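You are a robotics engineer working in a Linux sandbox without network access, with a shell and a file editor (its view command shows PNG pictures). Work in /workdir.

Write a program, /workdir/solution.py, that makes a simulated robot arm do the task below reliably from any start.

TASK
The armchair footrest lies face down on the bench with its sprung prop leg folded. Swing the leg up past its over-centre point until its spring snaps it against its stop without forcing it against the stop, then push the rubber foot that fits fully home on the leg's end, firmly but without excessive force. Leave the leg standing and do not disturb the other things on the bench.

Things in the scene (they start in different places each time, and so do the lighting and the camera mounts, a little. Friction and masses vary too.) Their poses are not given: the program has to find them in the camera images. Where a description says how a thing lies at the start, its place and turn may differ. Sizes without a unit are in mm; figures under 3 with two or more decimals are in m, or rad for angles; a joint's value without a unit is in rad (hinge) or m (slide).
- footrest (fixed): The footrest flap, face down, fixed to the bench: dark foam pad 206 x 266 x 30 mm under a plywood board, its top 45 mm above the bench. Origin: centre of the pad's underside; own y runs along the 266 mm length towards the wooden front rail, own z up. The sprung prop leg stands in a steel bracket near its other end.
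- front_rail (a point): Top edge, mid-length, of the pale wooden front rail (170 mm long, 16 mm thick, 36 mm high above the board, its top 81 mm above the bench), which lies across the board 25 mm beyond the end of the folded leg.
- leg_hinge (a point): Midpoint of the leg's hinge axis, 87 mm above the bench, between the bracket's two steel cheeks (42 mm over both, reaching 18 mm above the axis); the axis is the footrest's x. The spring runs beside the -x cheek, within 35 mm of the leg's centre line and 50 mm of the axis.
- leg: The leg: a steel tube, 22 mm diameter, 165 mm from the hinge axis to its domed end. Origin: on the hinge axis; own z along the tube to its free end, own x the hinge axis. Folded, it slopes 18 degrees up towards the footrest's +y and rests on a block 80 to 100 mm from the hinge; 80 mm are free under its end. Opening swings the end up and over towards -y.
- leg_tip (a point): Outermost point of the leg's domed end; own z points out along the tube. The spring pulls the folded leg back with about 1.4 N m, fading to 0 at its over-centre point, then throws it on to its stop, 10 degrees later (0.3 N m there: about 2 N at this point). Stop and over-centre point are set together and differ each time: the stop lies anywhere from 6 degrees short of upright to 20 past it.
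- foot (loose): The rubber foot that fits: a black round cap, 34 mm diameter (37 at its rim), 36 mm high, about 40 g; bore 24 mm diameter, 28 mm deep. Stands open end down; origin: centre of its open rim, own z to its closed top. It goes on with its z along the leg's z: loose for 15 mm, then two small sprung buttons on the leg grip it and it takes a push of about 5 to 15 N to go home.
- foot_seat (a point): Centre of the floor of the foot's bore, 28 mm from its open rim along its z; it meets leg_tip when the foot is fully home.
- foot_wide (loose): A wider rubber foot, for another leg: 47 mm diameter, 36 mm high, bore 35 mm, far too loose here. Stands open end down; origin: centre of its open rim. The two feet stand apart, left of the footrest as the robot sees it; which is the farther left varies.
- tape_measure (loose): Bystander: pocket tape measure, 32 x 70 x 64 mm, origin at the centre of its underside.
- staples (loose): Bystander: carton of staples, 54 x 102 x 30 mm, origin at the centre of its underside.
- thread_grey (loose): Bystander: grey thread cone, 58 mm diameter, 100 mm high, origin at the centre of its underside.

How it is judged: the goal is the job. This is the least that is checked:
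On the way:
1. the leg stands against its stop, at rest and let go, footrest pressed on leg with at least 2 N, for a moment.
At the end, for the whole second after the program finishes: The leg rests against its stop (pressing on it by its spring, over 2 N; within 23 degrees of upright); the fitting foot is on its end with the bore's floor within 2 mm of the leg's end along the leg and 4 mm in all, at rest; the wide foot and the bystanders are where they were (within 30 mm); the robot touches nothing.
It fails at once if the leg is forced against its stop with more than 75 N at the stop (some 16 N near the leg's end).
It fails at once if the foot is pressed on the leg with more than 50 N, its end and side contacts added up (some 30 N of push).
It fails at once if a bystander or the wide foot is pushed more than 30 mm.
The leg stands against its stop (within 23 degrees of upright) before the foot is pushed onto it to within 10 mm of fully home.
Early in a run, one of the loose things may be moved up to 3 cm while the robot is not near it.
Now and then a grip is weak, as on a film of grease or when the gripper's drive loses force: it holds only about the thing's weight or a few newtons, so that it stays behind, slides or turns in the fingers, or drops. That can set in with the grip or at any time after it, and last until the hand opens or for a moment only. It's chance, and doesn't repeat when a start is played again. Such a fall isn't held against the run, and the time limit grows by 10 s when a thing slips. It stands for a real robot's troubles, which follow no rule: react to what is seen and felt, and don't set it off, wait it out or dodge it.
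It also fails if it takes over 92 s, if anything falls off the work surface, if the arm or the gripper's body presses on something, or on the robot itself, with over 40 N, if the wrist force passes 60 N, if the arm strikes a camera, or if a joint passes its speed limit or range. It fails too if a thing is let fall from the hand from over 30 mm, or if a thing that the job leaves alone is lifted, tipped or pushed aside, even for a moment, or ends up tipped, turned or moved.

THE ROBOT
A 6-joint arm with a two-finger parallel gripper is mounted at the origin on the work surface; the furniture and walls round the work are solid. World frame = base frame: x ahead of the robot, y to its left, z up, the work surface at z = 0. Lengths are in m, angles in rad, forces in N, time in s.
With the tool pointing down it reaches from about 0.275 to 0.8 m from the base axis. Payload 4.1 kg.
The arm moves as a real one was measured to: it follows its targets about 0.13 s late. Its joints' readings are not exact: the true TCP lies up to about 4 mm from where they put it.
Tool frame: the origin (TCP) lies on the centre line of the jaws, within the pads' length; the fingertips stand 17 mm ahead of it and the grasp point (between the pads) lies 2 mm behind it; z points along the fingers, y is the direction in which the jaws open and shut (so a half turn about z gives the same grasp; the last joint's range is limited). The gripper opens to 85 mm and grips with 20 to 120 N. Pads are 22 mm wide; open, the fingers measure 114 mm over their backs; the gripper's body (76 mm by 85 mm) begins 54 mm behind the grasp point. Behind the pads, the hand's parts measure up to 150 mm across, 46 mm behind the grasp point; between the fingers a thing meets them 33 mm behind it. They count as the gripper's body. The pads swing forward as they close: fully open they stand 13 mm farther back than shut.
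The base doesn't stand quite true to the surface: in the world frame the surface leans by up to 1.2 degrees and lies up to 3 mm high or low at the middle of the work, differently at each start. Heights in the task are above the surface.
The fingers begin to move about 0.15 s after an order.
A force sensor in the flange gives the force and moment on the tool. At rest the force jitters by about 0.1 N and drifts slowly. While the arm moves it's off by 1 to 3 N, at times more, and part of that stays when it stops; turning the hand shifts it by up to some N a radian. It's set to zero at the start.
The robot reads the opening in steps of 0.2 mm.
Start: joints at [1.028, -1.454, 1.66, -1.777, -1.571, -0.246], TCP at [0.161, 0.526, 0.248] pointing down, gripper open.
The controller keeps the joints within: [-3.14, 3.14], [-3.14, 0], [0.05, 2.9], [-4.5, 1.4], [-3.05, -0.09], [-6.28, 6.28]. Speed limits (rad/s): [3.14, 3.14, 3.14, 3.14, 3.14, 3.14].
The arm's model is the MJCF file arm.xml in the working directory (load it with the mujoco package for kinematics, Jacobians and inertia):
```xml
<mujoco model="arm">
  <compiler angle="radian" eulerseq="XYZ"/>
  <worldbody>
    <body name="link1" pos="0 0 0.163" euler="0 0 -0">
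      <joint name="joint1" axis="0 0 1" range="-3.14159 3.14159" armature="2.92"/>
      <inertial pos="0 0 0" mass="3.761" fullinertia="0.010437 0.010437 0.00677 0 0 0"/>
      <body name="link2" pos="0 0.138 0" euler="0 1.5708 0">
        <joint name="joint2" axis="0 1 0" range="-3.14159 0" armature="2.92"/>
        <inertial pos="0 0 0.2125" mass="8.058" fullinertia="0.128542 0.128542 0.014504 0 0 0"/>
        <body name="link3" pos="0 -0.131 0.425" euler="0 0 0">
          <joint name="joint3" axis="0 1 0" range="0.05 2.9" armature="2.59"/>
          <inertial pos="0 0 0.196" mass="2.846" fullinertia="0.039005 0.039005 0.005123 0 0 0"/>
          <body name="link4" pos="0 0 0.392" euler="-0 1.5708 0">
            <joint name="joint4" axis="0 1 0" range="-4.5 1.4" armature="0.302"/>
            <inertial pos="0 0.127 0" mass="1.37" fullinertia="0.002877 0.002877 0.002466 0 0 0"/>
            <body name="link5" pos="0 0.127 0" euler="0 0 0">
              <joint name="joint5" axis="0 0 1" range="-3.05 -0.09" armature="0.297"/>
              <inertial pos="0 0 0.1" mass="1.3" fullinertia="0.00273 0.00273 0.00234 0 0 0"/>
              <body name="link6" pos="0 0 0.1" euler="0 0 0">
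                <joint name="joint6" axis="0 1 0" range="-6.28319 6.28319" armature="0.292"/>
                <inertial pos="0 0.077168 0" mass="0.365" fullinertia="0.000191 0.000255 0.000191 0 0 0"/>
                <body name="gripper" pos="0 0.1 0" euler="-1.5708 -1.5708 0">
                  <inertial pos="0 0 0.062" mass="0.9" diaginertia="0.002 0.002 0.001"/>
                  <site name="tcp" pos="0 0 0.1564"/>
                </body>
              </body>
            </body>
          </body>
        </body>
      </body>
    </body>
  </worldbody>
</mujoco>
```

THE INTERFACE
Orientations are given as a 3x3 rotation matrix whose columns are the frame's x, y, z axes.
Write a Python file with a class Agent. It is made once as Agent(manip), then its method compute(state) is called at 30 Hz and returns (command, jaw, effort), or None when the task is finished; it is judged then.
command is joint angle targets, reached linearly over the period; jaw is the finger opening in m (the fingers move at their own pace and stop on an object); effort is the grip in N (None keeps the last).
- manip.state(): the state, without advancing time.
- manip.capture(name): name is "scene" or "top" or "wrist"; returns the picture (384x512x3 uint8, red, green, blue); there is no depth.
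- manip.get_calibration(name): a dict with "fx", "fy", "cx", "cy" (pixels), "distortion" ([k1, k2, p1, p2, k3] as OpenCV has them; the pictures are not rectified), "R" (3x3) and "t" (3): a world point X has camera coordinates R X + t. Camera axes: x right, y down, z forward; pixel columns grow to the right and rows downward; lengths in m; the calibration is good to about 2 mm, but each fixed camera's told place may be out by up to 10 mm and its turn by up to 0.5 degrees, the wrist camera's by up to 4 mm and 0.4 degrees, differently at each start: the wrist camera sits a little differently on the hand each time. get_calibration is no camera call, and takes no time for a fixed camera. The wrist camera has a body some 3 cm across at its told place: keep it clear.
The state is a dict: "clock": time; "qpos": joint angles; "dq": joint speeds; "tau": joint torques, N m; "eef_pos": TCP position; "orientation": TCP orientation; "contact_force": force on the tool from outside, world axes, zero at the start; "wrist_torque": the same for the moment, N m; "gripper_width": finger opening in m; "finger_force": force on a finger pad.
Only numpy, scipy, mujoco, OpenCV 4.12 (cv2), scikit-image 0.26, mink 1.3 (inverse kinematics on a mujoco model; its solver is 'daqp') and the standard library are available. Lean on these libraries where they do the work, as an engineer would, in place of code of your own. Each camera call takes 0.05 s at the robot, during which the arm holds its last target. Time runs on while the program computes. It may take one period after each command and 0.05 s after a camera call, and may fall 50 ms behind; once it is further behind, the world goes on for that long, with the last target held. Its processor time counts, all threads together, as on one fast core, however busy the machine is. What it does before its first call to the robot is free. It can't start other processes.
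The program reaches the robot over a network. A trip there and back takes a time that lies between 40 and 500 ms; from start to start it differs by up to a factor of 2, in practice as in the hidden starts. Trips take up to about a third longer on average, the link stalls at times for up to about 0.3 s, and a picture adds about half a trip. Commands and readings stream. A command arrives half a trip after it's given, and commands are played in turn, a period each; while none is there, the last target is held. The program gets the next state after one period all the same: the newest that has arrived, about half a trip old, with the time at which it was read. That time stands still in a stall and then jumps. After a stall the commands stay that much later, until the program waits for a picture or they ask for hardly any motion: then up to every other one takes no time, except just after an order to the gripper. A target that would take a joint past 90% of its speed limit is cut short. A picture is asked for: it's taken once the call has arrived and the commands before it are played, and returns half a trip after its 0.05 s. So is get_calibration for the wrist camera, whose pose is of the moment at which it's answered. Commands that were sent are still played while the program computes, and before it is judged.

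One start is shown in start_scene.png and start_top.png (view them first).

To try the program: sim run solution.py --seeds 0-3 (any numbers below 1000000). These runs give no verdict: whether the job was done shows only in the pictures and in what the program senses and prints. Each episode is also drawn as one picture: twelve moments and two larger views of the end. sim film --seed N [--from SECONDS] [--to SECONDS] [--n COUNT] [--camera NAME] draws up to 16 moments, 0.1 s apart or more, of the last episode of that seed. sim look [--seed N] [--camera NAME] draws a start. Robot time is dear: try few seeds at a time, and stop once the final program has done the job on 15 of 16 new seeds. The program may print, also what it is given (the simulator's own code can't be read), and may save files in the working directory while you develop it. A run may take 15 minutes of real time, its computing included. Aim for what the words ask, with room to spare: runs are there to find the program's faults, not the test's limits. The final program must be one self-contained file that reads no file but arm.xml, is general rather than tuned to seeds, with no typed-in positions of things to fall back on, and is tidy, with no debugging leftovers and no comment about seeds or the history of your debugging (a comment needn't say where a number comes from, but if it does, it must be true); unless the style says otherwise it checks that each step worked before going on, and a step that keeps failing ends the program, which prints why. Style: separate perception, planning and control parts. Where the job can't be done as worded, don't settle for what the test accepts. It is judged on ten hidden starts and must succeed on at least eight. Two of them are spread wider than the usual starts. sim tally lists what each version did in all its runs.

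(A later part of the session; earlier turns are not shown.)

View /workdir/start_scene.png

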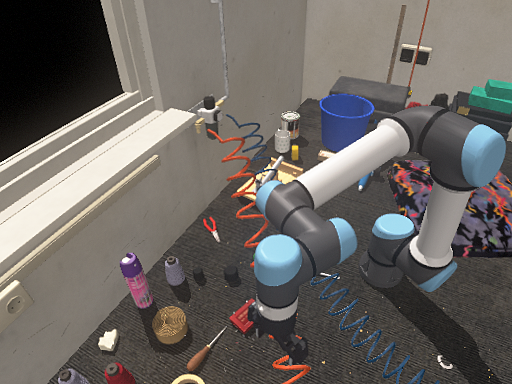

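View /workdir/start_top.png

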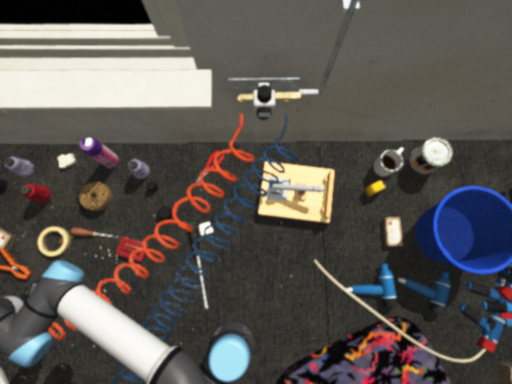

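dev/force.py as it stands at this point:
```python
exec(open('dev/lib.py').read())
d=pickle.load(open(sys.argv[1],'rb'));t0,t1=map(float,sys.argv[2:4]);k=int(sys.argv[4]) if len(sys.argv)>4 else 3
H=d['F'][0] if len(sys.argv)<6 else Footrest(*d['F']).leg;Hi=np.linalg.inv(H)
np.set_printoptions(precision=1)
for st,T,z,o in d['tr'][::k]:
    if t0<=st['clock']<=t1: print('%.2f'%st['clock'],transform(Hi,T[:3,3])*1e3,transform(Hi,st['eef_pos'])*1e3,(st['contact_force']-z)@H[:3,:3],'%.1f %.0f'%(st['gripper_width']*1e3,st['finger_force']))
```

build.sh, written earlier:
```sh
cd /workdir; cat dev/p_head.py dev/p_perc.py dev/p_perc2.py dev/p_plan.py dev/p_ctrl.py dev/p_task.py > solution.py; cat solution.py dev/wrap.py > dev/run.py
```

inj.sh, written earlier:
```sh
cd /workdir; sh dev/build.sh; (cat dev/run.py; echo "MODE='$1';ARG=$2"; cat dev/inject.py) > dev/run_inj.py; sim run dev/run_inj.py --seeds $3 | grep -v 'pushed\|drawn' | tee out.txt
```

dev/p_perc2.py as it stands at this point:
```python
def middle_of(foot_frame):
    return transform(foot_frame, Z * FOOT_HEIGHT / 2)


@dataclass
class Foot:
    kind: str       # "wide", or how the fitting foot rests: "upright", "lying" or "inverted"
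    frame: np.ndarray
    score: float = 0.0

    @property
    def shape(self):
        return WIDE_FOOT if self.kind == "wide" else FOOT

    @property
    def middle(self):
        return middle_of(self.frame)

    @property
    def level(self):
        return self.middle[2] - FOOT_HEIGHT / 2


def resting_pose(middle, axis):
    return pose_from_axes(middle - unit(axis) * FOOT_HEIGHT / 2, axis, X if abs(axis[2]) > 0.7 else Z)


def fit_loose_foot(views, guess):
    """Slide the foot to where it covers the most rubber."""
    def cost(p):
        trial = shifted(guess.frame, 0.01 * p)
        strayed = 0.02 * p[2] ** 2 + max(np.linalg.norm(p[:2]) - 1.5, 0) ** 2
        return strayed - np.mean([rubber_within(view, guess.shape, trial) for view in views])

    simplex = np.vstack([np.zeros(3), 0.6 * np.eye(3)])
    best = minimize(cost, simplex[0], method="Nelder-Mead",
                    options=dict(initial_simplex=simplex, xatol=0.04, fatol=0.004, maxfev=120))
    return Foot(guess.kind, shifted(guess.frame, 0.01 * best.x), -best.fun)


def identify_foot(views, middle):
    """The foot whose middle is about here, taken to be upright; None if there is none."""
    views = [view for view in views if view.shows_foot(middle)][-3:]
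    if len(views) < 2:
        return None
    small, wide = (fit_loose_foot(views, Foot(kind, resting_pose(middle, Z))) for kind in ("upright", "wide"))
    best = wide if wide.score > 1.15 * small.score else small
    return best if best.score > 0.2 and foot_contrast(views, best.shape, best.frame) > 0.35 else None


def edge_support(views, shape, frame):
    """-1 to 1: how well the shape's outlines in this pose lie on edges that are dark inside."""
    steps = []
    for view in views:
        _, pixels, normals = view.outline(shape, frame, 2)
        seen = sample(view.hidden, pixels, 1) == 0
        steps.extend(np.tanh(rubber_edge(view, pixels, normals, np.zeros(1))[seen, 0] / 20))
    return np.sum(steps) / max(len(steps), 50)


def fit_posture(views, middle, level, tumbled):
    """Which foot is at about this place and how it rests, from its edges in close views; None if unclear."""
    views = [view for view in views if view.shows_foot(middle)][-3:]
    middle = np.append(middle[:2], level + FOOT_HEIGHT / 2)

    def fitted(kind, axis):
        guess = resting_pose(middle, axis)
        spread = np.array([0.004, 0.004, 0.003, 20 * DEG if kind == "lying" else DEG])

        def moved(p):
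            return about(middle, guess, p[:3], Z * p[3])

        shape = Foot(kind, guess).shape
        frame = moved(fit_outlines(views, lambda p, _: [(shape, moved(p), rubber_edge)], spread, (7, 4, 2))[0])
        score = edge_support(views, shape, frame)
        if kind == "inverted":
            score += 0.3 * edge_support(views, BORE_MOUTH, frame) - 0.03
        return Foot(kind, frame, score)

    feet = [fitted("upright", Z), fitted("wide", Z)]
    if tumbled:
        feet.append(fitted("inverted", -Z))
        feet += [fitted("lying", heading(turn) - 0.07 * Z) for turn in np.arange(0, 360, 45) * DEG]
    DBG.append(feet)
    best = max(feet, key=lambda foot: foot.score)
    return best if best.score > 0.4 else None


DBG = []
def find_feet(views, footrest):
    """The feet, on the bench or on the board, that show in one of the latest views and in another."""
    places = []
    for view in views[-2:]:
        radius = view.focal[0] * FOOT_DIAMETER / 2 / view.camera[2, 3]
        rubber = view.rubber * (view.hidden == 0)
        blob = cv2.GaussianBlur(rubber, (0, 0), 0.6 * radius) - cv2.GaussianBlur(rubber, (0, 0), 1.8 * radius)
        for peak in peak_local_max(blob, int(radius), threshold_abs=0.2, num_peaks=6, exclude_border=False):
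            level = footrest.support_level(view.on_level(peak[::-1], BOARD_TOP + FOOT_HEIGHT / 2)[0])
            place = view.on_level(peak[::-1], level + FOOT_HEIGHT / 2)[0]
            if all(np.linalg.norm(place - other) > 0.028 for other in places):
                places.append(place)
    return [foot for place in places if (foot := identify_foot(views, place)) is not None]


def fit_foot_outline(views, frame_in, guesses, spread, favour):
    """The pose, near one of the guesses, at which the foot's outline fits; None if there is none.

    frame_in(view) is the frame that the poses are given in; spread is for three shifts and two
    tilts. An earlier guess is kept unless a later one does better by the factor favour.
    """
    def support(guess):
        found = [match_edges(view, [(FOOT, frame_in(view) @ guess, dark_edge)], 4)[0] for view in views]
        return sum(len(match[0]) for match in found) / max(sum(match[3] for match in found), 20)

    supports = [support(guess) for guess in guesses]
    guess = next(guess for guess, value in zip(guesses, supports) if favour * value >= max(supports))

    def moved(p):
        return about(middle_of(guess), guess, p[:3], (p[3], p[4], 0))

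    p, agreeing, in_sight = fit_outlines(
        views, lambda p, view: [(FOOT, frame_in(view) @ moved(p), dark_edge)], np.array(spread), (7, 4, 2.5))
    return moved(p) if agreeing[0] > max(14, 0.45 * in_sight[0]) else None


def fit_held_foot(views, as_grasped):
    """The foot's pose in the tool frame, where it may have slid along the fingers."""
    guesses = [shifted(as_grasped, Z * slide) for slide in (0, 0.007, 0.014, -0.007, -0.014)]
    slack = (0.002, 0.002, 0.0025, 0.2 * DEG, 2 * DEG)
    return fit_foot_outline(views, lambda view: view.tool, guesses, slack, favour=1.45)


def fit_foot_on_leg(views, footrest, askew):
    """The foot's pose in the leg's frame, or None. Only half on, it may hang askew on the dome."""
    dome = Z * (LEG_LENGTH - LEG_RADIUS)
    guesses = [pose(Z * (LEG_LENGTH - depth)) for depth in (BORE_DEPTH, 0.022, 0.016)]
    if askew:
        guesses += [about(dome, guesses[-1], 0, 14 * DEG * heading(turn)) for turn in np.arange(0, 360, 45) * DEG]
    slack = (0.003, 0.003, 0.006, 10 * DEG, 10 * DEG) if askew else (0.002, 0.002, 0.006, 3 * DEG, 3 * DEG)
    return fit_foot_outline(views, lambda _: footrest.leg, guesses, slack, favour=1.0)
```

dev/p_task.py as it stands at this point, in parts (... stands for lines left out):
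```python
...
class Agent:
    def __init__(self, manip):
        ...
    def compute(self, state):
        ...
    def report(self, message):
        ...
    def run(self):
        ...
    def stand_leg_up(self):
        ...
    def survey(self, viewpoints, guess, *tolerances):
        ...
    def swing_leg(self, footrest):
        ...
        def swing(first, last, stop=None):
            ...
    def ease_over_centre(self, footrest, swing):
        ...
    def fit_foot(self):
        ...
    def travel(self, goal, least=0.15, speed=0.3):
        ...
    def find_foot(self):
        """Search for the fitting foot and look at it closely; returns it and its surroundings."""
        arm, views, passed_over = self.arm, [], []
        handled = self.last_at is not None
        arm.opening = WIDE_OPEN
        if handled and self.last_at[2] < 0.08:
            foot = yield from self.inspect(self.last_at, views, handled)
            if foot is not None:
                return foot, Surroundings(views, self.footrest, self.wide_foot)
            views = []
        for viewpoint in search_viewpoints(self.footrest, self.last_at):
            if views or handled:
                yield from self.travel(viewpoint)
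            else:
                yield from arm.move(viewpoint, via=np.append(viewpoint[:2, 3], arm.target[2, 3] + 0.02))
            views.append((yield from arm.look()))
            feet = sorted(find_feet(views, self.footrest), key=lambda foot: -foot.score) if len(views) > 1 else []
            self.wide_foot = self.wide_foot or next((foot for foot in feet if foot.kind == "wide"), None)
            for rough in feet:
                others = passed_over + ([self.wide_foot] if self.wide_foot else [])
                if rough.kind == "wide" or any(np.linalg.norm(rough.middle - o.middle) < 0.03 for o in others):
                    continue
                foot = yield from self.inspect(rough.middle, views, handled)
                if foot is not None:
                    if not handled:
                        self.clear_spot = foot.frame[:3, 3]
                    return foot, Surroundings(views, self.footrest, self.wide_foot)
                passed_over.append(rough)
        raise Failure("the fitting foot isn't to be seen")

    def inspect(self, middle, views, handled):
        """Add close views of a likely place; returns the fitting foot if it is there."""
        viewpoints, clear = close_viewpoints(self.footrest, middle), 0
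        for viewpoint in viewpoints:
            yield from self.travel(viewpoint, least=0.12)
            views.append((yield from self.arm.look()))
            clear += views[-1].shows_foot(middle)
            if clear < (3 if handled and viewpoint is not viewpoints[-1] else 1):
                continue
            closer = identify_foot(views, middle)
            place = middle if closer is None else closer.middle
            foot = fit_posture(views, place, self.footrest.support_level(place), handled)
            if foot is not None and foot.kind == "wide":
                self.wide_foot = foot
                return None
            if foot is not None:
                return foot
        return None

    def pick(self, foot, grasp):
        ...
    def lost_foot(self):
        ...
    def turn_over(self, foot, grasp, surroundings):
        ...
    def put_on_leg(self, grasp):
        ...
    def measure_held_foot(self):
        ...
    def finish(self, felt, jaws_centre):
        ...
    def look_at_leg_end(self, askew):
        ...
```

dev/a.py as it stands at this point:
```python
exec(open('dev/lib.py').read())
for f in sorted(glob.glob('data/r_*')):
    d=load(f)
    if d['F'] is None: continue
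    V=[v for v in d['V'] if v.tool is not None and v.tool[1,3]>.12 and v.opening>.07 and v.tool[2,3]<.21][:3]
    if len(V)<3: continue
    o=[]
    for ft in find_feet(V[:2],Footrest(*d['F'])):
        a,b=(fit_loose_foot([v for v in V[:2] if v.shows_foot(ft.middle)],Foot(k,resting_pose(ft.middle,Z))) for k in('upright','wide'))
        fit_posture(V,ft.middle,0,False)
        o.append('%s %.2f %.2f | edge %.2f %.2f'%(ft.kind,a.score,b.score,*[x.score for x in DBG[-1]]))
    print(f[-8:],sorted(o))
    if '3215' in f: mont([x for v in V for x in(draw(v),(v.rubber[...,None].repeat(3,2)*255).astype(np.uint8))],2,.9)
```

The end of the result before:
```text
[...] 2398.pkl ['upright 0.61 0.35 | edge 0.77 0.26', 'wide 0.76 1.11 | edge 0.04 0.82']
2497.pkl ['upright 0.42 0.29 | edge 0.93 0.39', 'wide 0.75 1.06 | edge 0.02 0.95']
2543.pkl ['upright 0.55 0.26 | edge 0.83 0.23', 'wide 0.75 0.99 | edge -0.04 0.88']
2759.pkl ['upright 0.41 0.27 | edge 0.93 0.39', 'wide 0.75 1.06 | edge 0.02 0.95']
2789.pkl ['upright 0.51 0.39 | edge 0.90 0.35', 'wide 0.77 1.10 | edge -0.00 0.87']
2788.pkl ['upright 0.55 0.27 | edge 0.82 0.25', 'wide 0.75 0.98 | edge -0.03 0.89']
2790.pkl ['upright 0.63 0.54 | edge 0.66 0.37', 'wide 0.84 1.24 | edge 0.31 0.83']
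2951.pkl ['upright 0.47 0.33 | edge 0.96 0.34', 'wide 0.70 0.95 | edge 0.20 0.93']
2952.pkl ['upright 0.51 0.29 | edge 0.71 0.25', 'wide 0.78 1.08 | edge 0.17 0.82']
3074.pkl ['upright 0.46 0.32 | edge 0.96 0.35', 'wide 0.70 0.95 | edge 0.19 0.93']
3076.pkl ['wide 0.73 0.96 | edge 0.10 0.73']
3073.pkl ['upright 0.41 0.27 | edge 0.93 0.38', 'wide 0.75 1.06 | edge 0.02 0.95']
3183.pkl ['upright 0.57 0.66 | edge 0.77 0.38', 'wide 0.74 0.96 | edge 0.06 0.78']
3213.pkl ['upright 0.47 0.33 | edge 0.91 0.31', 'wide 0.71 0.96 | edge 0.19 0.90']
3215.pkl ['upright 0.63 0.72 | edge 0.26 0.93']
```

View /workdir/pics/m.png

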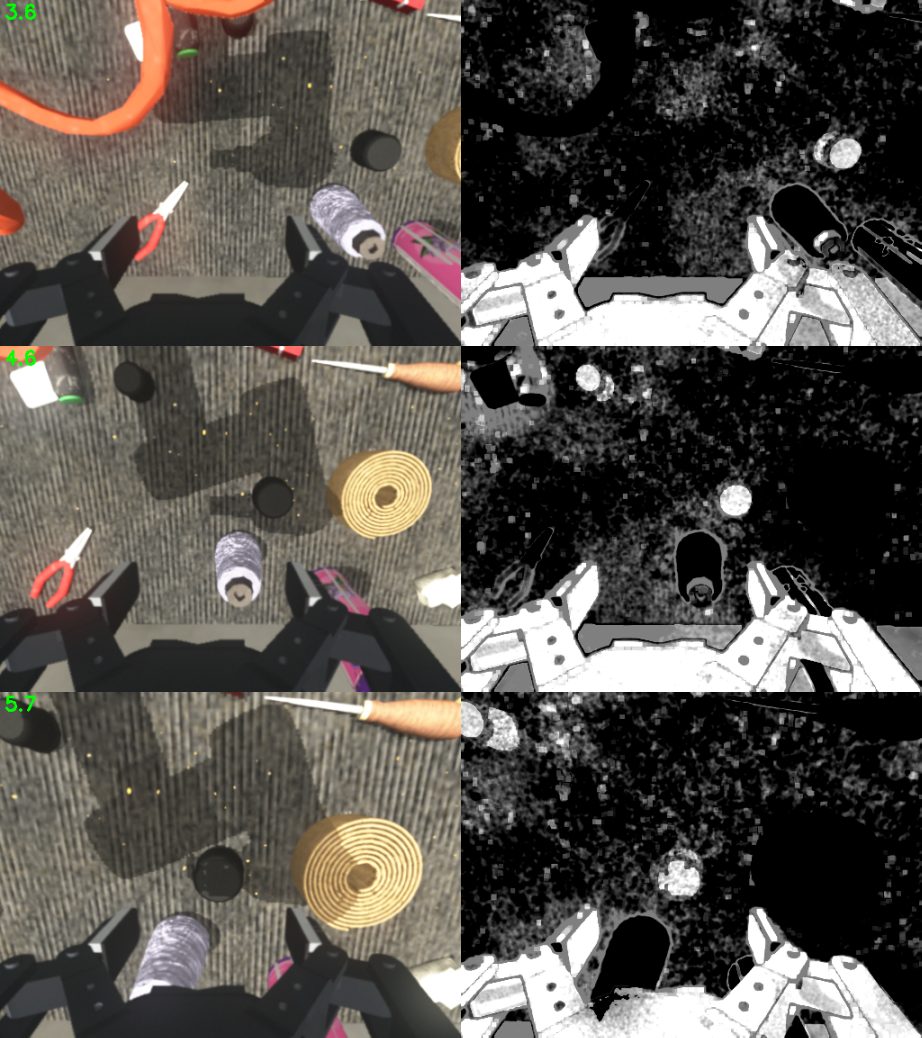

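```bash
cd /workdir; python3 - <<'E'
exec(open('dev/ed.py').read())
cut('dev/p_perc2.py','def fit_loose_foot','def edge_support','''def centre_on_rubber(views, middle):
    """Slide an upright foot from middle to where it covers the most rubber: (its pose, how much)."""
    guess = resting_pose(middle, Z)

    def cost(p):
        trial = shifted(guess, 0.01 * p)
        strayed = 0.02 * p[2] ** 2 + max(np.linalg.norm(p[:2]) - 1.5, 0) ** 2
        return strayed - np.mean([rubber_within(view, FOOT, trial) for view in views])

    simplex = np.vstack([np.zeros(3), 0.6 * np.eye(3)])
    best = minimize(cost, simplex[0], method="Nelder-Mead",
                    options=dict(initial_simplex=simplex, xatol=0.04, fatol=0.004, maxfev=120))
    return shifted(guess, 0.01 * best.x), -best.fun


''')
cut('dev/p_perc2.py','def fit_posture','def find_feet','''def fit_resting_foot(views, kind, middle, axis):
    """A foot of this kind fitted to the edges near middle, scored by how well they support it."""
    guess = Foot(kind, resting_pose(middle, axis))
    spread = np.array([0.004, 0.004, 0.003, 20 * DEG if kind == "lying" else DEG])

    def moved(p):
        return about(middle, guess.frame, p[:3], Z * p[3])

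    frame = moved(fit_outlines(views, lambda p, _: [(guess.shape, moved(p), rubber_edge)], spread, (8, 4, 2))[0])
    score = edge_support(views, guess.shape, frame)
    if kind == "inverted":
        score += 0.3 * edge_support(views, BORE_MOUTH, frame) - 0.03
    return Foot(kind, frame, score)


def identify_foot(views, place, level, tumbled=False):
    """The foot near this place on the given level, or None; only if tumbled may it be other than upright.

    A patch of rubber whose edges fit no foot comes back as "unclear".
    """
    views = [view for view in views if view.shows_foot(place)][-3:]
    if len(views) < 2:
        return None
    patch, rubber = centre_on_rubber(views, np.append(place[:2], level + FOOT_HEIGHT / 2))
    if rubber < 0.05:
        return None
    ways = [("upright", Z), ("wide", Z)]
    if tumbled:
        ways += [("inverted", -Z)] + [("lying", heading(turn) - 0.07 * Z) for turn in np.arange(0, 360, 45) * DEG]
    feet = [fit_resting_foot(views, kind, middle_of(patch), axis) for kind, axis in ways]
    DBG.append(feet)
    best = max(feet, key=lambda foot: foot.score)
    if best.score > 0.48:
        return best
    return Foot("unclear", patch) if rubber > 0.25 and foot_contrast(views, FOOT, patch) > 0.35 else None


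DBG = []
''')
sub('dev/p_perc2.py',("threshold_abs=0.2, num_peaks=6","threshold_abs=0.14, num_peaks=6"),
("    return [foot for place in places if (foot := identify_foot(views, place)) is not None]","    feet = (identify_foot(views, place, footrest.support_level(place)) for place in places)\n    return sorted((foot for foot in feet if foot is not None), key=lambda foot: -foot.score)"),
('''    kind: str       # "wide", or how the fitting foot rests: "upright", "lying" or "inverted"''','''    kind: str       # "wide", "unclear", or how the fitting foot rests: "upright", "lying" or "inverted"'''))
sub('dev/p_task.py',("""            closer = identify_foot(views, middle)
            place = middle if closer is None else closer.middle
            foot = fit_posture(views, place, self.footrest.support_level(place), handled)
            if foot is not None and foot.kind == "wide":
                self.wide_foot = foot
                return None
            if foot is not None:
                return foot
""","""            foot = identify_foot(views, middle, self.footrest.support_level(middle), handled)
            if foot is not None and foot.kind == "wide":
                self.wide_foot = foot
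                return None
            if foot is not None and foot.kind != "unclear":
                return foot
"""),("sorted(find_feet(views, self.footrest), key=lambda foot: -foot.score) if","find_feet(views, self.footrest) if"))
E
sh dev/build.sh; cat > dev/a.py <<'E'
exec(open('dev/lib.py').read())
for f in sorted(glob.glob('data/r_*')):
    d=load(f)
    if d['F'] is None: continue
    V=[v for v in d['V'] if v.tool is not None and v.tool[1,3]>.12 and v.opening>.07 and v.tool[2,3]<.21][:3]
    if len(V)<3: continue
    t=time.time();n=len(DBG);o=['%s %.2f %s'%(ft.kind,ft.score,ft.middle.round(3)) for ft in find_feet(V[:2],Footrest(*d['F']))]
    print(f[-8:],o,len(DBG)-n,'%.1fs'%(time.time()-t),sorted(round(float(max(x.score for x in g)),2) for g in DBG[n:]))
E
python3 dev/a.py
```

```text
1548.pkl ['upright 0.77 [0.462 0.261 0.02 ]', 'wide 0.76 [0.486 0.21  0.02 ]'] 3 0.6s [0.14, 0.76, 0.77]
1676.pkl ['upright 0.72 [0.546 0.182 0.025]', 'wide 0.67 [0.506 0.356 0.025]'] 3 0.7s [0.19, 0.67, 0.72]
1675.pkl ['upright 0.77 [0.462 0.261 0.02 ]', 'wide 0.76 [0.486 0.21  0.02 ]'] 4 0.5s [0.14, 0.17, 0.76, 0.77]
1818.pkl ['wide 0.88 [0.444 0.385 0.017]', 'upright 0.82 [0.434 0.27  0.018]'] 2 0.4s [0.82, 0.88]
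1817.pkl ['wide 0.92 [0.48  0.238 0.024]', 'upright 0.91 [0.58  0.405 0.022]'] 2 0.3s [0.91, 0.92]
1950.pkl ['wide 0.97 [0.485 0.389 0.02 ]', 'upright 0.96 [0.43  0.214 0.022]'] 2 0.3s [0.96, 0.97]
1952.pkl ['upright 0.90 [0.45  0.279 0.026]', 'wide 0.74 [0.466 0.176 0.024]'] 2 0.3s [0.74, 0.9]
1951.pkl ['upright 0.95 [0.453 0.347 0.022]', 'wide 0.92 [0.461 0.261 0.026]'] 2 0.3s [0.92, 0.95]
2362.pkl ['wide 0.97 [0.485 0.389 0.02 ]', 'upright 0.95 [0.43  0.214 0.022]'] 3 0.4s [0.21, 0.95, 0.97]
2361.pkl ['wide 0.92 [0.446 0.409 0.014]', 'wide 0.90 [0.446 0.409 0.015]', 'upright 0.80 [0.509 0.332 0.016]'] 3 0.4s [0.8, 0.9, 0.92]
2397.pkl ['upright 0.90 [0.397 0.26  0.014]', 'wide 0.69 [0.473 0.341 0.011]'] 3 0.6s [0.15, 0.69, 0.9]
2398.pkl ['upright 0.94 [0.434 0.402 0.014]', 'wide 0.87 [0.458 0.2   0.02 ]'] 3 0.5s [0.07, 0.87, 0.94]
2497.pkl ['wide 0.95 [0.432 0.303 0.019]', 'upright 0.92 [0.528 0.308 0.018]'] 3 0.6s [0.19, 0.92, 0.95]
2543.pkl ['wide 0.89 [0.517 0.207 0.018]', 'upright 0.85 [0.448 0.392 0.013]'] 2 0.4s [0.85, 0.89]
2759.pkl ['wide 0.96 [0.432 0.303 0.019]', 'upright 0.92 [0.528 0.308 0.018]'] 3 0.4s [0.19, 0.92, 0.96]
2789.pkl ['upright 0.89 [0.483 0.174 0.013]', 'wide 0.89 [0.455 0.316 0.012]'] 2 0.3s [0.89, 0.89]
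2788.pkl ['wide 0.89 [0.517 0.208 0.018]', 'upright 0.84 [0.448 0.392 0.013]'] 3 0.7s [-0.03, 0.84, 0.89]
2790.pkl ['wide 0.84 [0.528 0.39  0.019]', 'upright 0.77 [0.474 0.149 0.02 ]'] 2 0.5s [0.77, 0.84]
2951.pkl ['wide 0.97 [0.45  0.261 0.019]', 'upright 0.97 [0.584 0.257 0.019]'] 3 0.6s [0.06, 0.97, 0.97]
2952.pkl ['wide 0.80 [0.52  0.37  0.021]', 'upright 0.76 [0.503 0.256 0.023]'] 2 0.4s [0.76, 0.8]
3074.pkl ['wide 0.97 [0.45  0.261 0.019]', 'upright 0.97 [0.584 0.257 0.019]'] 3 0.4s [0.05, 0.97, 0.97]
3076.pkl ['upright 0.82 [0.555 0.28  0.016]', 'wide 0.75 [0.454 0.247 0.02 ]'] 4 0.8s [0.25, 0.26, 0.75, 0.82]
3073.pkl ['wide 0.96 [0.432 0.303 0.019]', 'upright 0.92 [0.528 0.308 0.018]'] 3 0.7s [0.21, 0.92, 0.96]
3183.pkl ['upright 0.82 [0.555 0.281 0.016]', 'wide 0.76 [0.454 0.247 0.019]'] 4 0.8s [0.13, 0.22, 0.76, 0.82]
3213.pkl ['upright 0.92 [0.555 0.242 0.021]', 'wide 0.89 [0.451 0.25  0.023]'] 2 0.5s [0.89, 0.92]
3215.pkl ['wide 0.92 [0.53  0.369 0.021]'] 1 0.3s [0.92]
```

```bash
cd /workdir; sh dev/inj.sh half 0.0155 14; python3 dev/force.py $(grep -o 'data/r_.*' out.txt) 40 47 9 leg;  sh dev/inj.sh invert 0 16
```

```text
seed 14: ran (51.97 s, 0.38 s of it while the program computed)
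  peaks (forces smoothed over 0.04 s; joint_speed as a share of its limit): {'wrist_N': 19.07, 'joint_speed': 0.72}
  printed:
     17.0 s  the leg stands at 101.0 degrees
     20.8 s  the foot is upright at [0.555 0.281 0.017]
    data/r_17992228437_3376.pkl
     30.2 s  held [0.00010382 0.00124672 0.02600475] [ 4.93729351e-03  2.37403124e-04 -9.99987783e-01]
     34.7 s  depth None
     37.5 s  seen (np.float64(0.014809060330510326), array([-0.02038395, -0.2968636 ,  0.95470231]))
     37.5 s  the foot isn't home yet: gripping it again
     47.5 s  depth 0.02980155761360861
     50.4 s  seen (np.float64(0.02845855110953574), array([ 0.03345445, -0.00200266,  0.99943824]))
     50.4 s  done: the leg stands and the foot is home
1 run
40.25 [ -0.4  -7.5 182.3] [ -0.4  -8.4 185.4] [ 0.4 -0.9  0.5] 85.0 0
40.55 [ -0.4  -6.3 178.3] [ -0.4  -7.2 181.4] [ 0.2 -0.9  0.2] 85.0 0
40.85 [ -0.4  -5.2 174.8] [ -0.4  -6.  177.5] [-0.5 -0.7 -0.1] 85.0 0
41.15 [ -0.4  -5.2 174.8] [ -0.4  -5.2 174.9] [-0.6 -1.3 -0.1] 85.0 0
41.45 [ -0.4  -5.2 174.8] [ -0.4  -5.2 174.8] [-0.6 -1.2 -0.2] 66.9 0
41.75 [ -0.4  -5.2 174.8] [ -0.5  -5.2 174.9] [-0.8 -1.7 -0. ] 32.8 40
42.05 [ -0.4  -4.3 174.9] [ -0.5  -5.3 174.8] [-0.8 -2.2  0.8] 32.8 40
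42.35 [ -0.2  -1.  175.1] [ -0.4  -3.7 174.9] [-0.1 -1.7  1.6] 32.8 40
42.65 [ -0.    1.2 175.2] [ -0.1  -0.2 175.1] [ 0.8 -0.3  0.3] 32.8 40
42.95 [  0.    1.2 173.6] [  0.    1.4 175. ] [ 1.6 -0.4  2.4] 32.8 40
43.25 [  0.    1.2 171.9] [ -0.1   1.4 173.5] [0.7 0.5 4.6] 32.8 40
43.55 [  0.    1.2 170.1] [ -0.    1.4 171.7] [0.5 0.2 3.6] 32.8 40
43.85 [  0.    1.2 168.3] [ -0.    1.3 169.9] [ 0.1 -0.5  2.2] 32.8 40
44.15 [  0.    1.2 166.8] [ -0.1   1.3 168.1] [ 0.  -0.6  2.2] 32.8 40
44.45 [  0.    1.2 165.9] [ -0.1   1.3 166.8] [-0.5 -1.2  2. ] 32.8 40
44.75 [  0.    1.2 165. ] [ -0.1   1.3 165.9] [ 0.1 -1.2  2.9] 32.8 40
45.05 [  0.    1.2 164.1] [ -0.    1.3 164.9] [-0.3 -1.7  2.9] 32.8 40
45.35 [  0.    1.2 163.2] [ -0.1   1.3 164. ] [-0.1 -1.7  3.2] 32.8 40
45.65 [  0.    1.2 162.3] [ -0.    1.2 163.1] [-0.3 -0.7  2. ] 32.8 40
45.95 [  0.    1.2 161.5] [ -0.    1.2 162.2] [-0.6 -0.9  1.7] 32.8 40
46.25 [  0.    1.2 160.6] [ -0.1   1.2 161.4] [-1.1 -0.5  1.5] 32.8 40
46.55 [  0.    1.2 159.8] [ -0.2   1.4 160.9] [ 0.9 -1.5  7.5] 32.8 40
46.85 [  0.1   1.2 159.4] [ -0.2   1.5 160.4] [ 1.9 -1.1 10.1] 32.8 41
seed 16: ran (70.61 s, 1.5 s of it while the program computed)
  peaks (forces smoothed over 0.04 s; joint_speed as a share of its limit): {'wrist_N': 4.3, 'joint_speed': 0.71}
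  printed:
    real upright [0.91, 0.35]
      6.1 s  the foot is inverted at [0.555 0.242 0.021]
    data/r_17992229615_3411.pkl
    real lying [0.28, 0.17, 0.28, 0.37, 0.29, 0.61, 0.16, 0.39, 0.2, 0.7, 0.24]
     21.3 s  the foot is lying at [0.557 0.243 0.018]
    real inverted [0.51, 0.2, 0.88, 0.42, 0.39, 0.41, 0.44, 0.43, 0.46, 0.52, 0.44]
     37.1 s  the foot is inverted at [0.561 0.238 0.02 ]
    real lying [0.31, 0.31, 0.27, 0.31, 0.28, 0.72, 0.3, 0.36, 0.24, 0.53, 0.32]
     53.2 s  the foot is lying at [0.564 0.241 0.018]
    real upright [0.88, 0.3, 0.58, 0.41, 0.43, 0.32, 0.41, 0.55, 0.51, 0.34, 0.37]
     68.9 s  giving up: test over
1 run
```

```bash
cd /workdir; cat dev/build.sh; wc -l dev/p_*.py; cat dev/p_head.py dev/p_perc.py
```

```bash
cd /workdir; cat dev/p_perc2.py dev/p_plan.py
```

```bash
cd /workdir; cat dev/p_ctrl.py; cat dev/wrap.py
```

```bash
cd /workdir; cat dev/p_task.py
```

```text
cd /workdir; cat dev/p_head.py dev/p_perc.py dev/p_perc2.py dev/p_plan.py dev/p_ctrl.py dev/p_task.py > solution.py; cat solution.py dev/wrap.py > dev/run.py
  206 dev/p_ctrl.py
   91 dev/p_head.py
  341 dev/p_perc.py
  144 dev/p_perc2.py
  223 dev/p_plan.py
  318 dev/p_task.py
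 1323 total
"""Stand the footrest's sprung prop leg up and push the fitting rubber foot home on it.

Perception   fits the known shapes to the camera pictures.
Planning     turns the fitted poses into tool poses.
Control      streams joint targets and watches the wrist force.
Agent        runs the steps in turn, checks each one and retries it if need be.

Lengths are in m, angles in rad, forces in N; a pose is a 4x4 matrix. The "hinge frame" has
the footrest's axes and its origin at the middle of the hinge. The leg's angle is measured
from that frame's y axis, so upright is 90 degrees.
"""
from dataclasses import dataclass
from functools import cached_property, partial
from itertools import product

import cv2
import mink
import mujoco
import numpy as np
from scipy.optimize import least_squares, minimize
from scipy.spatial.distance import cdist
from scipy.spatial.transform import Rotation
from skimage.feature import peak_local_max

cv2.setNumThreads(1)

DEG = np.pi / 180
PERIOD = 1 / 30
X, Y, Z = np.eye(3)

HINGE_HEIGHT = 0.087
BOARD_TOP = 0.045
BOARD_SIZE = (0.196, 0.255)     # the plywood, as measured in wrist pictures
HINGE_TO_CENTRE = 0.075         # along the board, as measured in wrist pictures
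LEG_LENGTH = 0.165
LEG_RADIUS = 0.011
FOLDED = 18 * DEG
STOP_RANGE = (84 * DEG, 110 * DEG)
FOOT_HEIGHT = 0.036
FOOT_DIAMETER = 0.034
BORE_DEPTH = 0.028
HOME_DEPTH = BORE_DEPTH - 0.004     # the least that a foot that is home may seem to be on
WIDE_OPEN = 0.085
FINGERTIP = 0.017               # ahead of the TCP, jaws shut


class Failure(Exception):
    """A step failed for good; the message says why."""


def pose(position=(0, 0, 0), rotvec=(0, 0, 0)):
    result = np.eye(4)
    result[:3, :3] = cv2.Rodrigues(np.asarray(rotvec, float))[0]
    result[:3, 3] = position
    return result


def pose_from_axes(position, z_axis, x_hint):
    """The pose with the given z axis whose x axis is nearest to x_hint."""
    z_axis = unit(z_axis)
    x_axis = unit(x_hint - z_axis * (x_hint @ z_axis))
    result = pose(position)
    result[:3, :3] = np.column_stack([x_axis, np.cross(z_axis, x_axis), z_axis])
    return result


def transform(frame, points):
    return np.asarray(points) @ frame[:3, :3].T + frame[:3, 3]


def shifted(frame, offset):
    return pose(offset) @ frame


def about(point, frame, shift, rotvec):
    """The frame turned about a point and then shifted."""
    return pose(point + shift, rotvec) @ pose(-point) @ frame


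def heading(angle):
    return np.array([np.cos(angle), np.sin(angle), 0.0])


def unit(vector):
    return vector / np.linalg.norm(vector)


def angle_between(a, b):
    return np.arccos(np.clip(unit(a) @ unit(b), -1, 1))


# ------------------------------------------------------------------------------ perception
# A shape is a cloud of points whose convex hull is the body.

def box(x, y, z):
    return np.array(list(product(x, y, z)), float)


def lathe(profile, count=36):
    """A body of revolution about z from (radius, z) pairs."""
    turn = np.linspace(0, 2 * np.pi, count, endpoint=False)
    return np.vstack([np.column_stack([r * np.cos(turn), r * np.sin(turn), np.full(count, z)])
                      for r, z in profile])


BOARD = box(np.array([-0.5, 0.5]) * BOARD_SIZE[0],
            np.array([-0.5, 0.5]) * BOARD_SIZE[1] + HINGE_TO_CENTRE,
            np.array([0.030, BOARD_TOP]) - HINGE_HEIGHT)
RAIL = box((-0.085, 0.085), (0.182, 0.198), np.array([BOARD_TOP, 0.081]) - HINGE_HEIGHT)
LEG = lathe([(LEG_RADIUS, 0)] + [(LEG_RADIUS * np.cos(a), LEG_LENGTH - LEG_RADIUS * (1 - np.sin(a)))
                                 for a in np.linspace(0, np.pi / 2, 9)])
FOOT = lathe([(0.017, 0), (0.0183, 0.002), (0.0183, 0.004), (0.016, 0.032), (0.013, FOOT_HEIGHT)])
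WIDE_FOOT = lathe([(0.0235, 0), (0.0248, 0.002), (0.0248, 0.004), (0.0225, 0.032), (0.0195, FOOT_HEIGHT)])
BORE_MOUTH = lathe([(0.012, 0)])


def hand_shapes(opening):
    """Bodies in the tool frame that enclose what the wrist camera sees of the hand."""
    inner, tip = opening / 2 - 0.001, FINGERTIP + 0.001 - 0.013 * (opening / WIDE_OPEN) ** 2
    finger = box((-0.012, 0.012), (inner, inner + 0.016), (tip, tip - 0.04))
    linkage = np.vstack([box((-0.015, 0.015), (inner, inner + 0.03), (tip - 0.032,)),
                         box((-0.02, 0.02), (0.012, 0.08), (-0.07,))])
    body = box((-0.04, 0.02), (-0.08, 0.08), (-0.066, -0.08))
    return [body] + [shape * (1, side, 1) for shape in (finger, linkage) for side in (1, -1)]


class View:
    """A rectified picture and the pose of the camera that took it."""

    def __init__(self, picture, calibration, camera, tool=None, opening=None):
        c = calibration
        self.focal, self.centre = np.array([c["fx"], c["fy"]]), np.array([c["cx"], c["cy"]])
        matrix = np.array([[c["fx"], 0, c["cx"]], [0, c["fy"], c["cy"]], [0, 0, 1]])
        self.rgb = cv2.undistort(picture, matrix, np.asarray(c["distortion"])).astype(np.float32)
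        self.grey = self.rgb.mean(axis=2)
        self.yellow = self.rgb[..., 0] - self.rgb[..., 2]
        self.camera, self.tool, self.opening = camera, tool, opening

    def project(self, points):
        local = (np.asarray(points) - self.camera[:3, 3]) @ self.camera[:3, :3]
        return local[..., :2] / np.maximum(local[..., 2:], 0.01) * self.focal + self.centre

    def on_level(self, pixels, height):
        """Where the rays through the pixels meet the level plane at the given height."""
        rays = np.insert((np.atleast_2d(pixels) - self.centre) / self.focal, 2, 1, axis=1)
        rays = rays @ self.camera[:3, :3].T
        return self.camera[:3, 3] + rays * (height - self.camera[2, 3]) / rays[:, 2:]

    def shows_foot(self, middle):
        """Whether most of a foot at this place would be in sight."""
        return np.mean(sample(self.hidden, self.project(FOOT + middle - Z * FOOT_HEIGHT / 2), 1) == 0) > 0.7

    def paint(self, mask, points):
        hull = cv2.convexHull(np.clip(self.project(points), -5000, 5000).round().astype(np.int32))
        cv2.fillConvexPoly(mask, hull, 1)

    def outline(self, shape, frame, spacing):
        """Points along the shape's silhouette: in its own frame, as pixels, and outward normals."""
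        pixels = self.project(transform(frame, shape))
        hull = cv2.convexHull(pixels.astype(np.float32), returnPoints=False)[:, 0]
        hull = np.append(hull, hull[0])
        sides = np.diff(pixels[hull], axis=0)
        lengths = np.linalg.norm(sides, axis=1) + 1e-9
        along = np.append(0, np.cumsum(lengths))
        places = np.linspace(0, along[-1], int(np.clip(along[-1] / spacing, 24, 250)), endpoint=False)
        side = np.searchsorted(along, places, side="right") - 1
        share = ((places - along[side]) / lengths[side])[:, None]
        points = shape[hull[side]] * (1 - share) + shape[hull[side + 1]] * share
        normals = sides[side][:, ::-1] * (1, -1) / lengths[side, None]
        return points, self.project(transform(frame, points)), normals

    @cached_property
    def hidden(self):
        """1 where the picture shows an air hose or the robot's own hand."""
        red, green, blue = cv2.split(self.rgb)
        hose = ((red > 1.55 * green + 10) & (red > 2.2 * blue) | (red > 245) & (green < 190) & (blue < 0.75 * green)
                | (blue > 1.5 * red + 12))
        mask = cv2.morphologyEx(hose.astype(np.uint8), cv2.MORPH_OPEN, np.ones((3, 3)))
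        mask = cv2.dilate(mask, np.ones((7, 7)))
        if self.tool is not None:
            for shape in hand_shapes(self.opening):
                self.paint(mask, transform(self.tool, shape))
        mask[:4], mask[-4:], mask[:, :4], mask[:, -4:] = 1, 1, 1, 1
        return mask

    @cached_property
    def wood(self):
        red, green, blue = cv2.split(self.rgb)
        yellowish = (self.yellow > 0.14 * red + 6) & (green > 0.62 * red) & (green < 1.05 * red) & (blue > 0.25 * red)
        overexposed = (red > 245) & (green > 240)
        return (yellowish | overexposed).astype(np.uint8)

    @cached_property
    def board_like(self):
        """1 where wood is seen that is too pale for anything but the board."""
        return self.wood & (self.rgb[..., 1] > 0.86 * self.rgb[..., 0])

    @cached_property
    def relative_colour(self):
        """(Yellowish tint, brightness) against those of the mat; shadows leave the tint alone."""
        red, green, blue = cv2.split(cv2.GaussianBlur(self.rgb, (0, 0), 1.0))
        grey = (red + green + blue) / 3
        tint = (green - blue) / (grey + 3)
        rough = self.roughness > 0.06
        mat = (self.hidden == 0) & rough & (np.abs(red - blue) < 0.3 * grey)
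        if mat.sum() < 500:
            mat = np.ones_like(mat)
        return tint - np.median(tint[mat]), grey / (np.percentile(grey[mat], 70) + 1)

    @cached_property
    def log_grey(self):
        """Brightness in per cent steps, so that contrast is the same in shadow as in light."""
        return 100 * np.log(self.grey + 8)

    @cached_property
    def roughness(self):
        light = cv2.GaussianBlur(self.log_grey / 100, (0, 0), 0.6)
        steps = cv2.morphologyEx(light, cv2.MORPH_GRADIENT, np.ones((3, 3)))
        return cv2.morphologyEx(steps, cv2.MORPH_CLOSE, np.ones((3, 3)))

    @cached_property
    def rubber(self):
        """0 to 1: how much a pixel looks like a foot, which is dark, smooth and bluer than the mat."""
        tint, brightness = self.relative_colour
        neutral = np.clip(-tint / 0.03, 0, 1) * np.clip((tint + 0.17) / 0.04, 0, 1)
        smooth = cv2.dilate(np.clip((0.07 - self.roughness) / 0.035, 0, 1), np.ones((3, 3)))
        smooth *= np.clip((0.06 - tint) / 0.03, 0, 1) * (tint > -0.17)
        dark = np.clip((1.5 - brightness) / 0.3, 0, 1)
        return (dark * (0.5 * neutral + 0.5 * smooth)).astype(np.float32)

    @cached_property
    def rubber_sums(self):
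        """Running sums along the rows, from which areas are summed along their outlines."""
        return np.cumsum((self.rubber - 0.36) * (self.hidden == 0), axis=1, dtype=np.float32)

    @cached_property
    def clutter(self):
        """1 where something other than bare mat is seen."""
        tint, brightness = self.relative_colour
        coloured = np.abs(self.yellow - np.median(self.yellow)) > 0.3 * self.grey + 8
        odd = coloured | (np.abs(tint) > 0.09) | (brightness > 1.7) | (self.rubber > 0.55)
        return cv2.medianBlur(odd.astype(np.uint8), 5)


def sample(image, pixels, outside=0):
    """The image's values at an array of pixel positions."""
    pixels = np.asarray(pixels, np.float32)
    flat = pixels.reshape(-1, 1, 2) if pixels.ndim == 2 else pixels
    values = cv2.remap(image, flat, None, cv2.INTER_LINEAR, borderValue=outside)
    return values.reshape(pixels.shape[:-1])


def slopes(image, pixels, normals, offsets):
    """The image's rise over two pixels along each normal, at each offset from each pixel."""
    places = pixels[:, None] + normals[:, None] * offsets[:, None]
    return sample(image, places + normals[:, None]) - sample(image, places - normals[:, None])


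def wood_edge(view, pixels, normals, offsets):
    places = pixels[:, None] + normals[:, None] * offsets[:, None]
    inside = sample(view.wood, places - 2.5 * normals[:, None])
    within, beyond = (sample(view.yellow, places + k * normals[:, None]) for k in (-2.5, 3.5))
    return -slopes(view.yellow, pixels, normals, offsets) * ((inside > 0) & (beyond < 0.5 * within))


def steel_edge(view, pixels, normals, offsets):
    """Against wood the change of colour is used, as shadows don't alter it; else the brightness."""
    colour = slopes(view.yellow, pixels, normals, offsets)
    brightness = np.abs(slopes(view.grey, pixels, normals, offsets))
    return np.where(np.abs(colour).max(axis=1, keepdims=True) > 14, colour, brightness)


def dark_edge(view, pixels, normals, offsets):
    """A foot against the board or the wall."""
    return slopes(view.grey, pixels, normals, offsets)


def rubber_edge(view, pixels, normals, offsets):
    """A foot against the mat, lit or not."""
    return slopes(view.log_grey, pixels, normals, offsets)


def match_edges(view, parts, reach):
    """Find each part's outline within reach pixels; parts are (shape, pose, edge), nearest first.

    Returns for each part its matched points, their normals, where along these the edges lie,
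    and how many points were in sight.
    """
    offsets = np.arange(-reach, reach + 0.25, 0.5)
    covered, matches = view.hidden.copy(), []
    for shape, frame, edge in parts:
        points, pixels, normals = view.outline(shape, frame, 4)
        seen = sample(cv2.dilate(covered, np.ones((5, 5))), pixels, 1) == 0
        strength = edge(view, pixels, normals, offsets)
        best = np.argmax(strength * np.exp(-0.5 * (offsets / reach) ** 2), axis=1)
        inner = np.clip(best, 1, len(offsets) - 2)
        left, peak, right = (strength[np.arange(len(best)), inner + k] for k in (-1, 0, 1))
        found = seen & (best == inner) & (peak > 7)
        fine = np.clip(0.25 * (left - right) / np.minimum(left - 2 * peak + right, -1e-3), -0.5, 0.5)
        places = np.sum(pixels * normals, axis=1) + offsets[inner] + fine
        matches.append((points[found], normals[found], places[found], seen.sum()))
        view.paint(covered, transform(frame, shape))
    return matches


def fit_outlines(views, parts_at, spread, reaches):
    """Fit parameters, expected within spread of zero, so that the parts' outlines meet edges.

    parts_at(parameters, view) lists the parts as match_edges takes them. Returns the parameters
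    and, for each part, the numbers of outline points that agree and that were in sight.
    """
    def misses(scaled):
        return [[np.sum(view.project(transform(part[1], points)) * normals, axis=1) - places
                 for part, (points, normals, places, _) in zip(parts_at(scaled * spread, view), found)]
                for view, found in zip(views, matches)]

    def cost(scaled):
        miss = np.concatenate(sum(misses(scaled), []))
        return np.append(np.sign(miss) * np.sqrt(np.log1p((miss / (0.25 * reach)) ** 2)), scaled)

    scaled = np.zeros(len(spread))
    for reach in reaches:
        matches = [match_edges(view, parts_at(scaled * spread, view), reach) for view in views]
        scaled = least_squares(cost, scaled, ftol=1e-3, xtol=1e-3, max_nfev=12).x
    agreeing = np.sum([[np.sum(np.abs(miss) < 1) for miss in view] for view in misses(scaled)], axis=0)
    in_sight = np.sum([[match[3] for match in view] for view in matches], axis=0)
    return scaled * spread, agreeing, in_sight


@dataclass
class Footrest:
    hinge: np.ndarray
    angle: float

    @property
    def leg(self):
        return self.hinge @ pose(rotvec=X * (self.angle - np.pi / 2))

    @property
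    def tip(self):
        return transform(self.leg, Z * LEG_LENGTH)

    @property
    def near(self):
        """The hinge axis, pointing to the robot's side."""
        return -self.hinge[:3, 0] * np.sign(self.hinge[:2, 0] @ self.hinge[:2, 3])

    def support_level(self, place):
        """The height of what a thing at this place rests on: the board or the bench."""
        offset = transform(np.linalg.inv(self.hinge), place)[:2] - (0, HINGE_TO_CENTRE)
        on_board = np.all(np.abs(offset) < np.array(BOARD_SIZE) / 2)
        return self.hinge[2, 3] - HINGE_HEIGHT + BOARD_TOP if on_board else 0.0


def spot_footrest(view):
    """The footrest's rough pose from overhead, or None."""
    bright = view.wood & (view.grey > 0.45 * np.percentile(view.grey, 99.5))
    solid = cv2.morphologyEx(bright, cv2.MORPH_CLOSE, np.ones((9, 9)))
    solid = cv2.morphologyEx(solid, cv2.MORPH_OPEN, np.ones((9, 9)))
    best, least = None, 0.06
    for contour in cv2.findContours(solid, cv2.RETR_EXTERNAL, cv2.CHAIN_APPROX_NONE)[0]:
        corners = view.on_level(contour[:, 0], BOARD_TOP)[:, :2].astype(np.float32)
        centre, size, turn = cv2.minAreaRect(corners)
        misfit = np.abs(np.sort(size) - BOARD_SIZE).sum()
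        if misfit < least:
            best, least = (centre, turn * DEG + (np.pi / 2 if size[0] > size[1] else 0)), misfit
    if best is None:
        return None
    plate = np.array(list(product(np.linspace(-0.035, 0.035, 9), repeat=2)))
    plate = np.insert(plate, 2, BOARD_TOP - HINGE_HEIGHT, axis=1)
    ends = [pose((*best[0], HINGE_HEIGHT), Z * (best[1] + flip)) @ pose(-Y * HINGE_TO_CENTRE)
            for flip in (0, np.pi)]
    hinge = min(ends, key=lambda end: sample(view.yellow, view.project(transform(end, plate))).mean())
    return Footrest(hinge, FOLDED)


def fit_footrest(views, guess, shift, turn, swing, reaches):
    """Refine the footrest's pose and its leg's angle from wrist pictures; None if they don't fit."""
    def moved(p):
        return Footrest(guess.hinge @ pose(p[:3], p[3:6]), guess.angle + p[6])

    def parts(p, _):
        footrest = moved(p)
        return [(LEG, footrest.leg, steel_edge), (RAIL, footrest.hinge, wood_edge),
                (BOARD, footrest.hinge, wood_edge)]

    spread = np.array([shift, shift, 0.003, 0.5 * DEG, 0.5 * DEG, turn, swing])
    p, agreeing, in_sight = fit_outlines(views, parts, spread, reaches)
    good = (agreeing[0] > max(30, 0.4 * in_sight[0]) and agreeing[2] > max(50, 0.35 * in_sight[2]))
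    return moved(p) if good else None


def measure_leg_angle(view, footrest, low, high):
    """The leg's angle between low and high from one side view, or None if it isn't clear."""
    angles = np.arange(low, high, 0.4 * DEG)
    offsets, scores = np.array([-1.0, 0.0, 1.0]), []
    for angle in angles:
        points, pixels, normals = view.outline(LEG, Footrest(footrest.hinge, angle).leg, 4)
        seen = (sample(view.hidden, pixels, 1) == 0) & (points[:, 2] > 0.04)
        strength = np.abs(slopes(view.grey, pixels, normals, offsets)) \
            + np.abs(slopes(view.yellow, pixels, normals, offsets))
        strength = np.minimum(strength @ (0.25, 0.5, 0.25) / 20, 1)
        left = normals[:, 0] < 0
        scores.append(np.sqrt(np.prod([strength[seen & side].sum() / max((seen & side).sum(), 15)
                                       for side in (left, ~left)])))
    best = np.argmax(scores)
    rivals = np.array(scores)[np.abs(angles - angles[best]) > 3 * DEG]
    return angles[best] if scores[best] > max(0.3, 1.15 * rivals.max(initial=0)) else None


def rubber_within(view, shape, frame):
    """Surplus of rubber over mat within the shape's silhouette, in fitting-foot top areas."""
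    hull = cv2.convexHull(view.project(transform(frame, shape)).astype(np.float32))[:, 0]
    sides = np.roll(hull, -1, axis=0) - hull
    places = hull[:, None] + sides[:, None] * np.array([1 / 6, 1 / 2, 5 / 6])[:, None]
    places[..., 0] = np.clip(places[..., 0] - 0.5, 0, view.grey.shape[1] - 1)
    pixels = sample(view.rubber_sums, places).mean(axis=1) @ sides[:, 1]
    depth = (transform(frame, Z * FOOT_HEIGHT / 2) - view.camera[:3, 3]) @ view.camera[:3, 2]
    return pixels * (depth / view.focal[0]) ** 2 / (np.pi * FOOT_DIAMETER ** 2 / 4)


def foot_contrast(views, shape, frame):
    """How much more like rubber it looks just inside the shape's outlines than just outside."""
    steps = []
    for view in views:
        _, pixels, normals = view.outline(shape, frame, 4)
        places = pixels[:, None] + normals[:, None] * np.array([-5, -3, 3, 5])[:, None]
        seen = sample(view.hidden, places, 1).max(axis=1) == 0
        steps.extend(sample(view.rubber, places)[seen] @ (0.5, 0.5, -0.5, -0.5))
    return np.sum(steps) / max(len(steps), 25)
```

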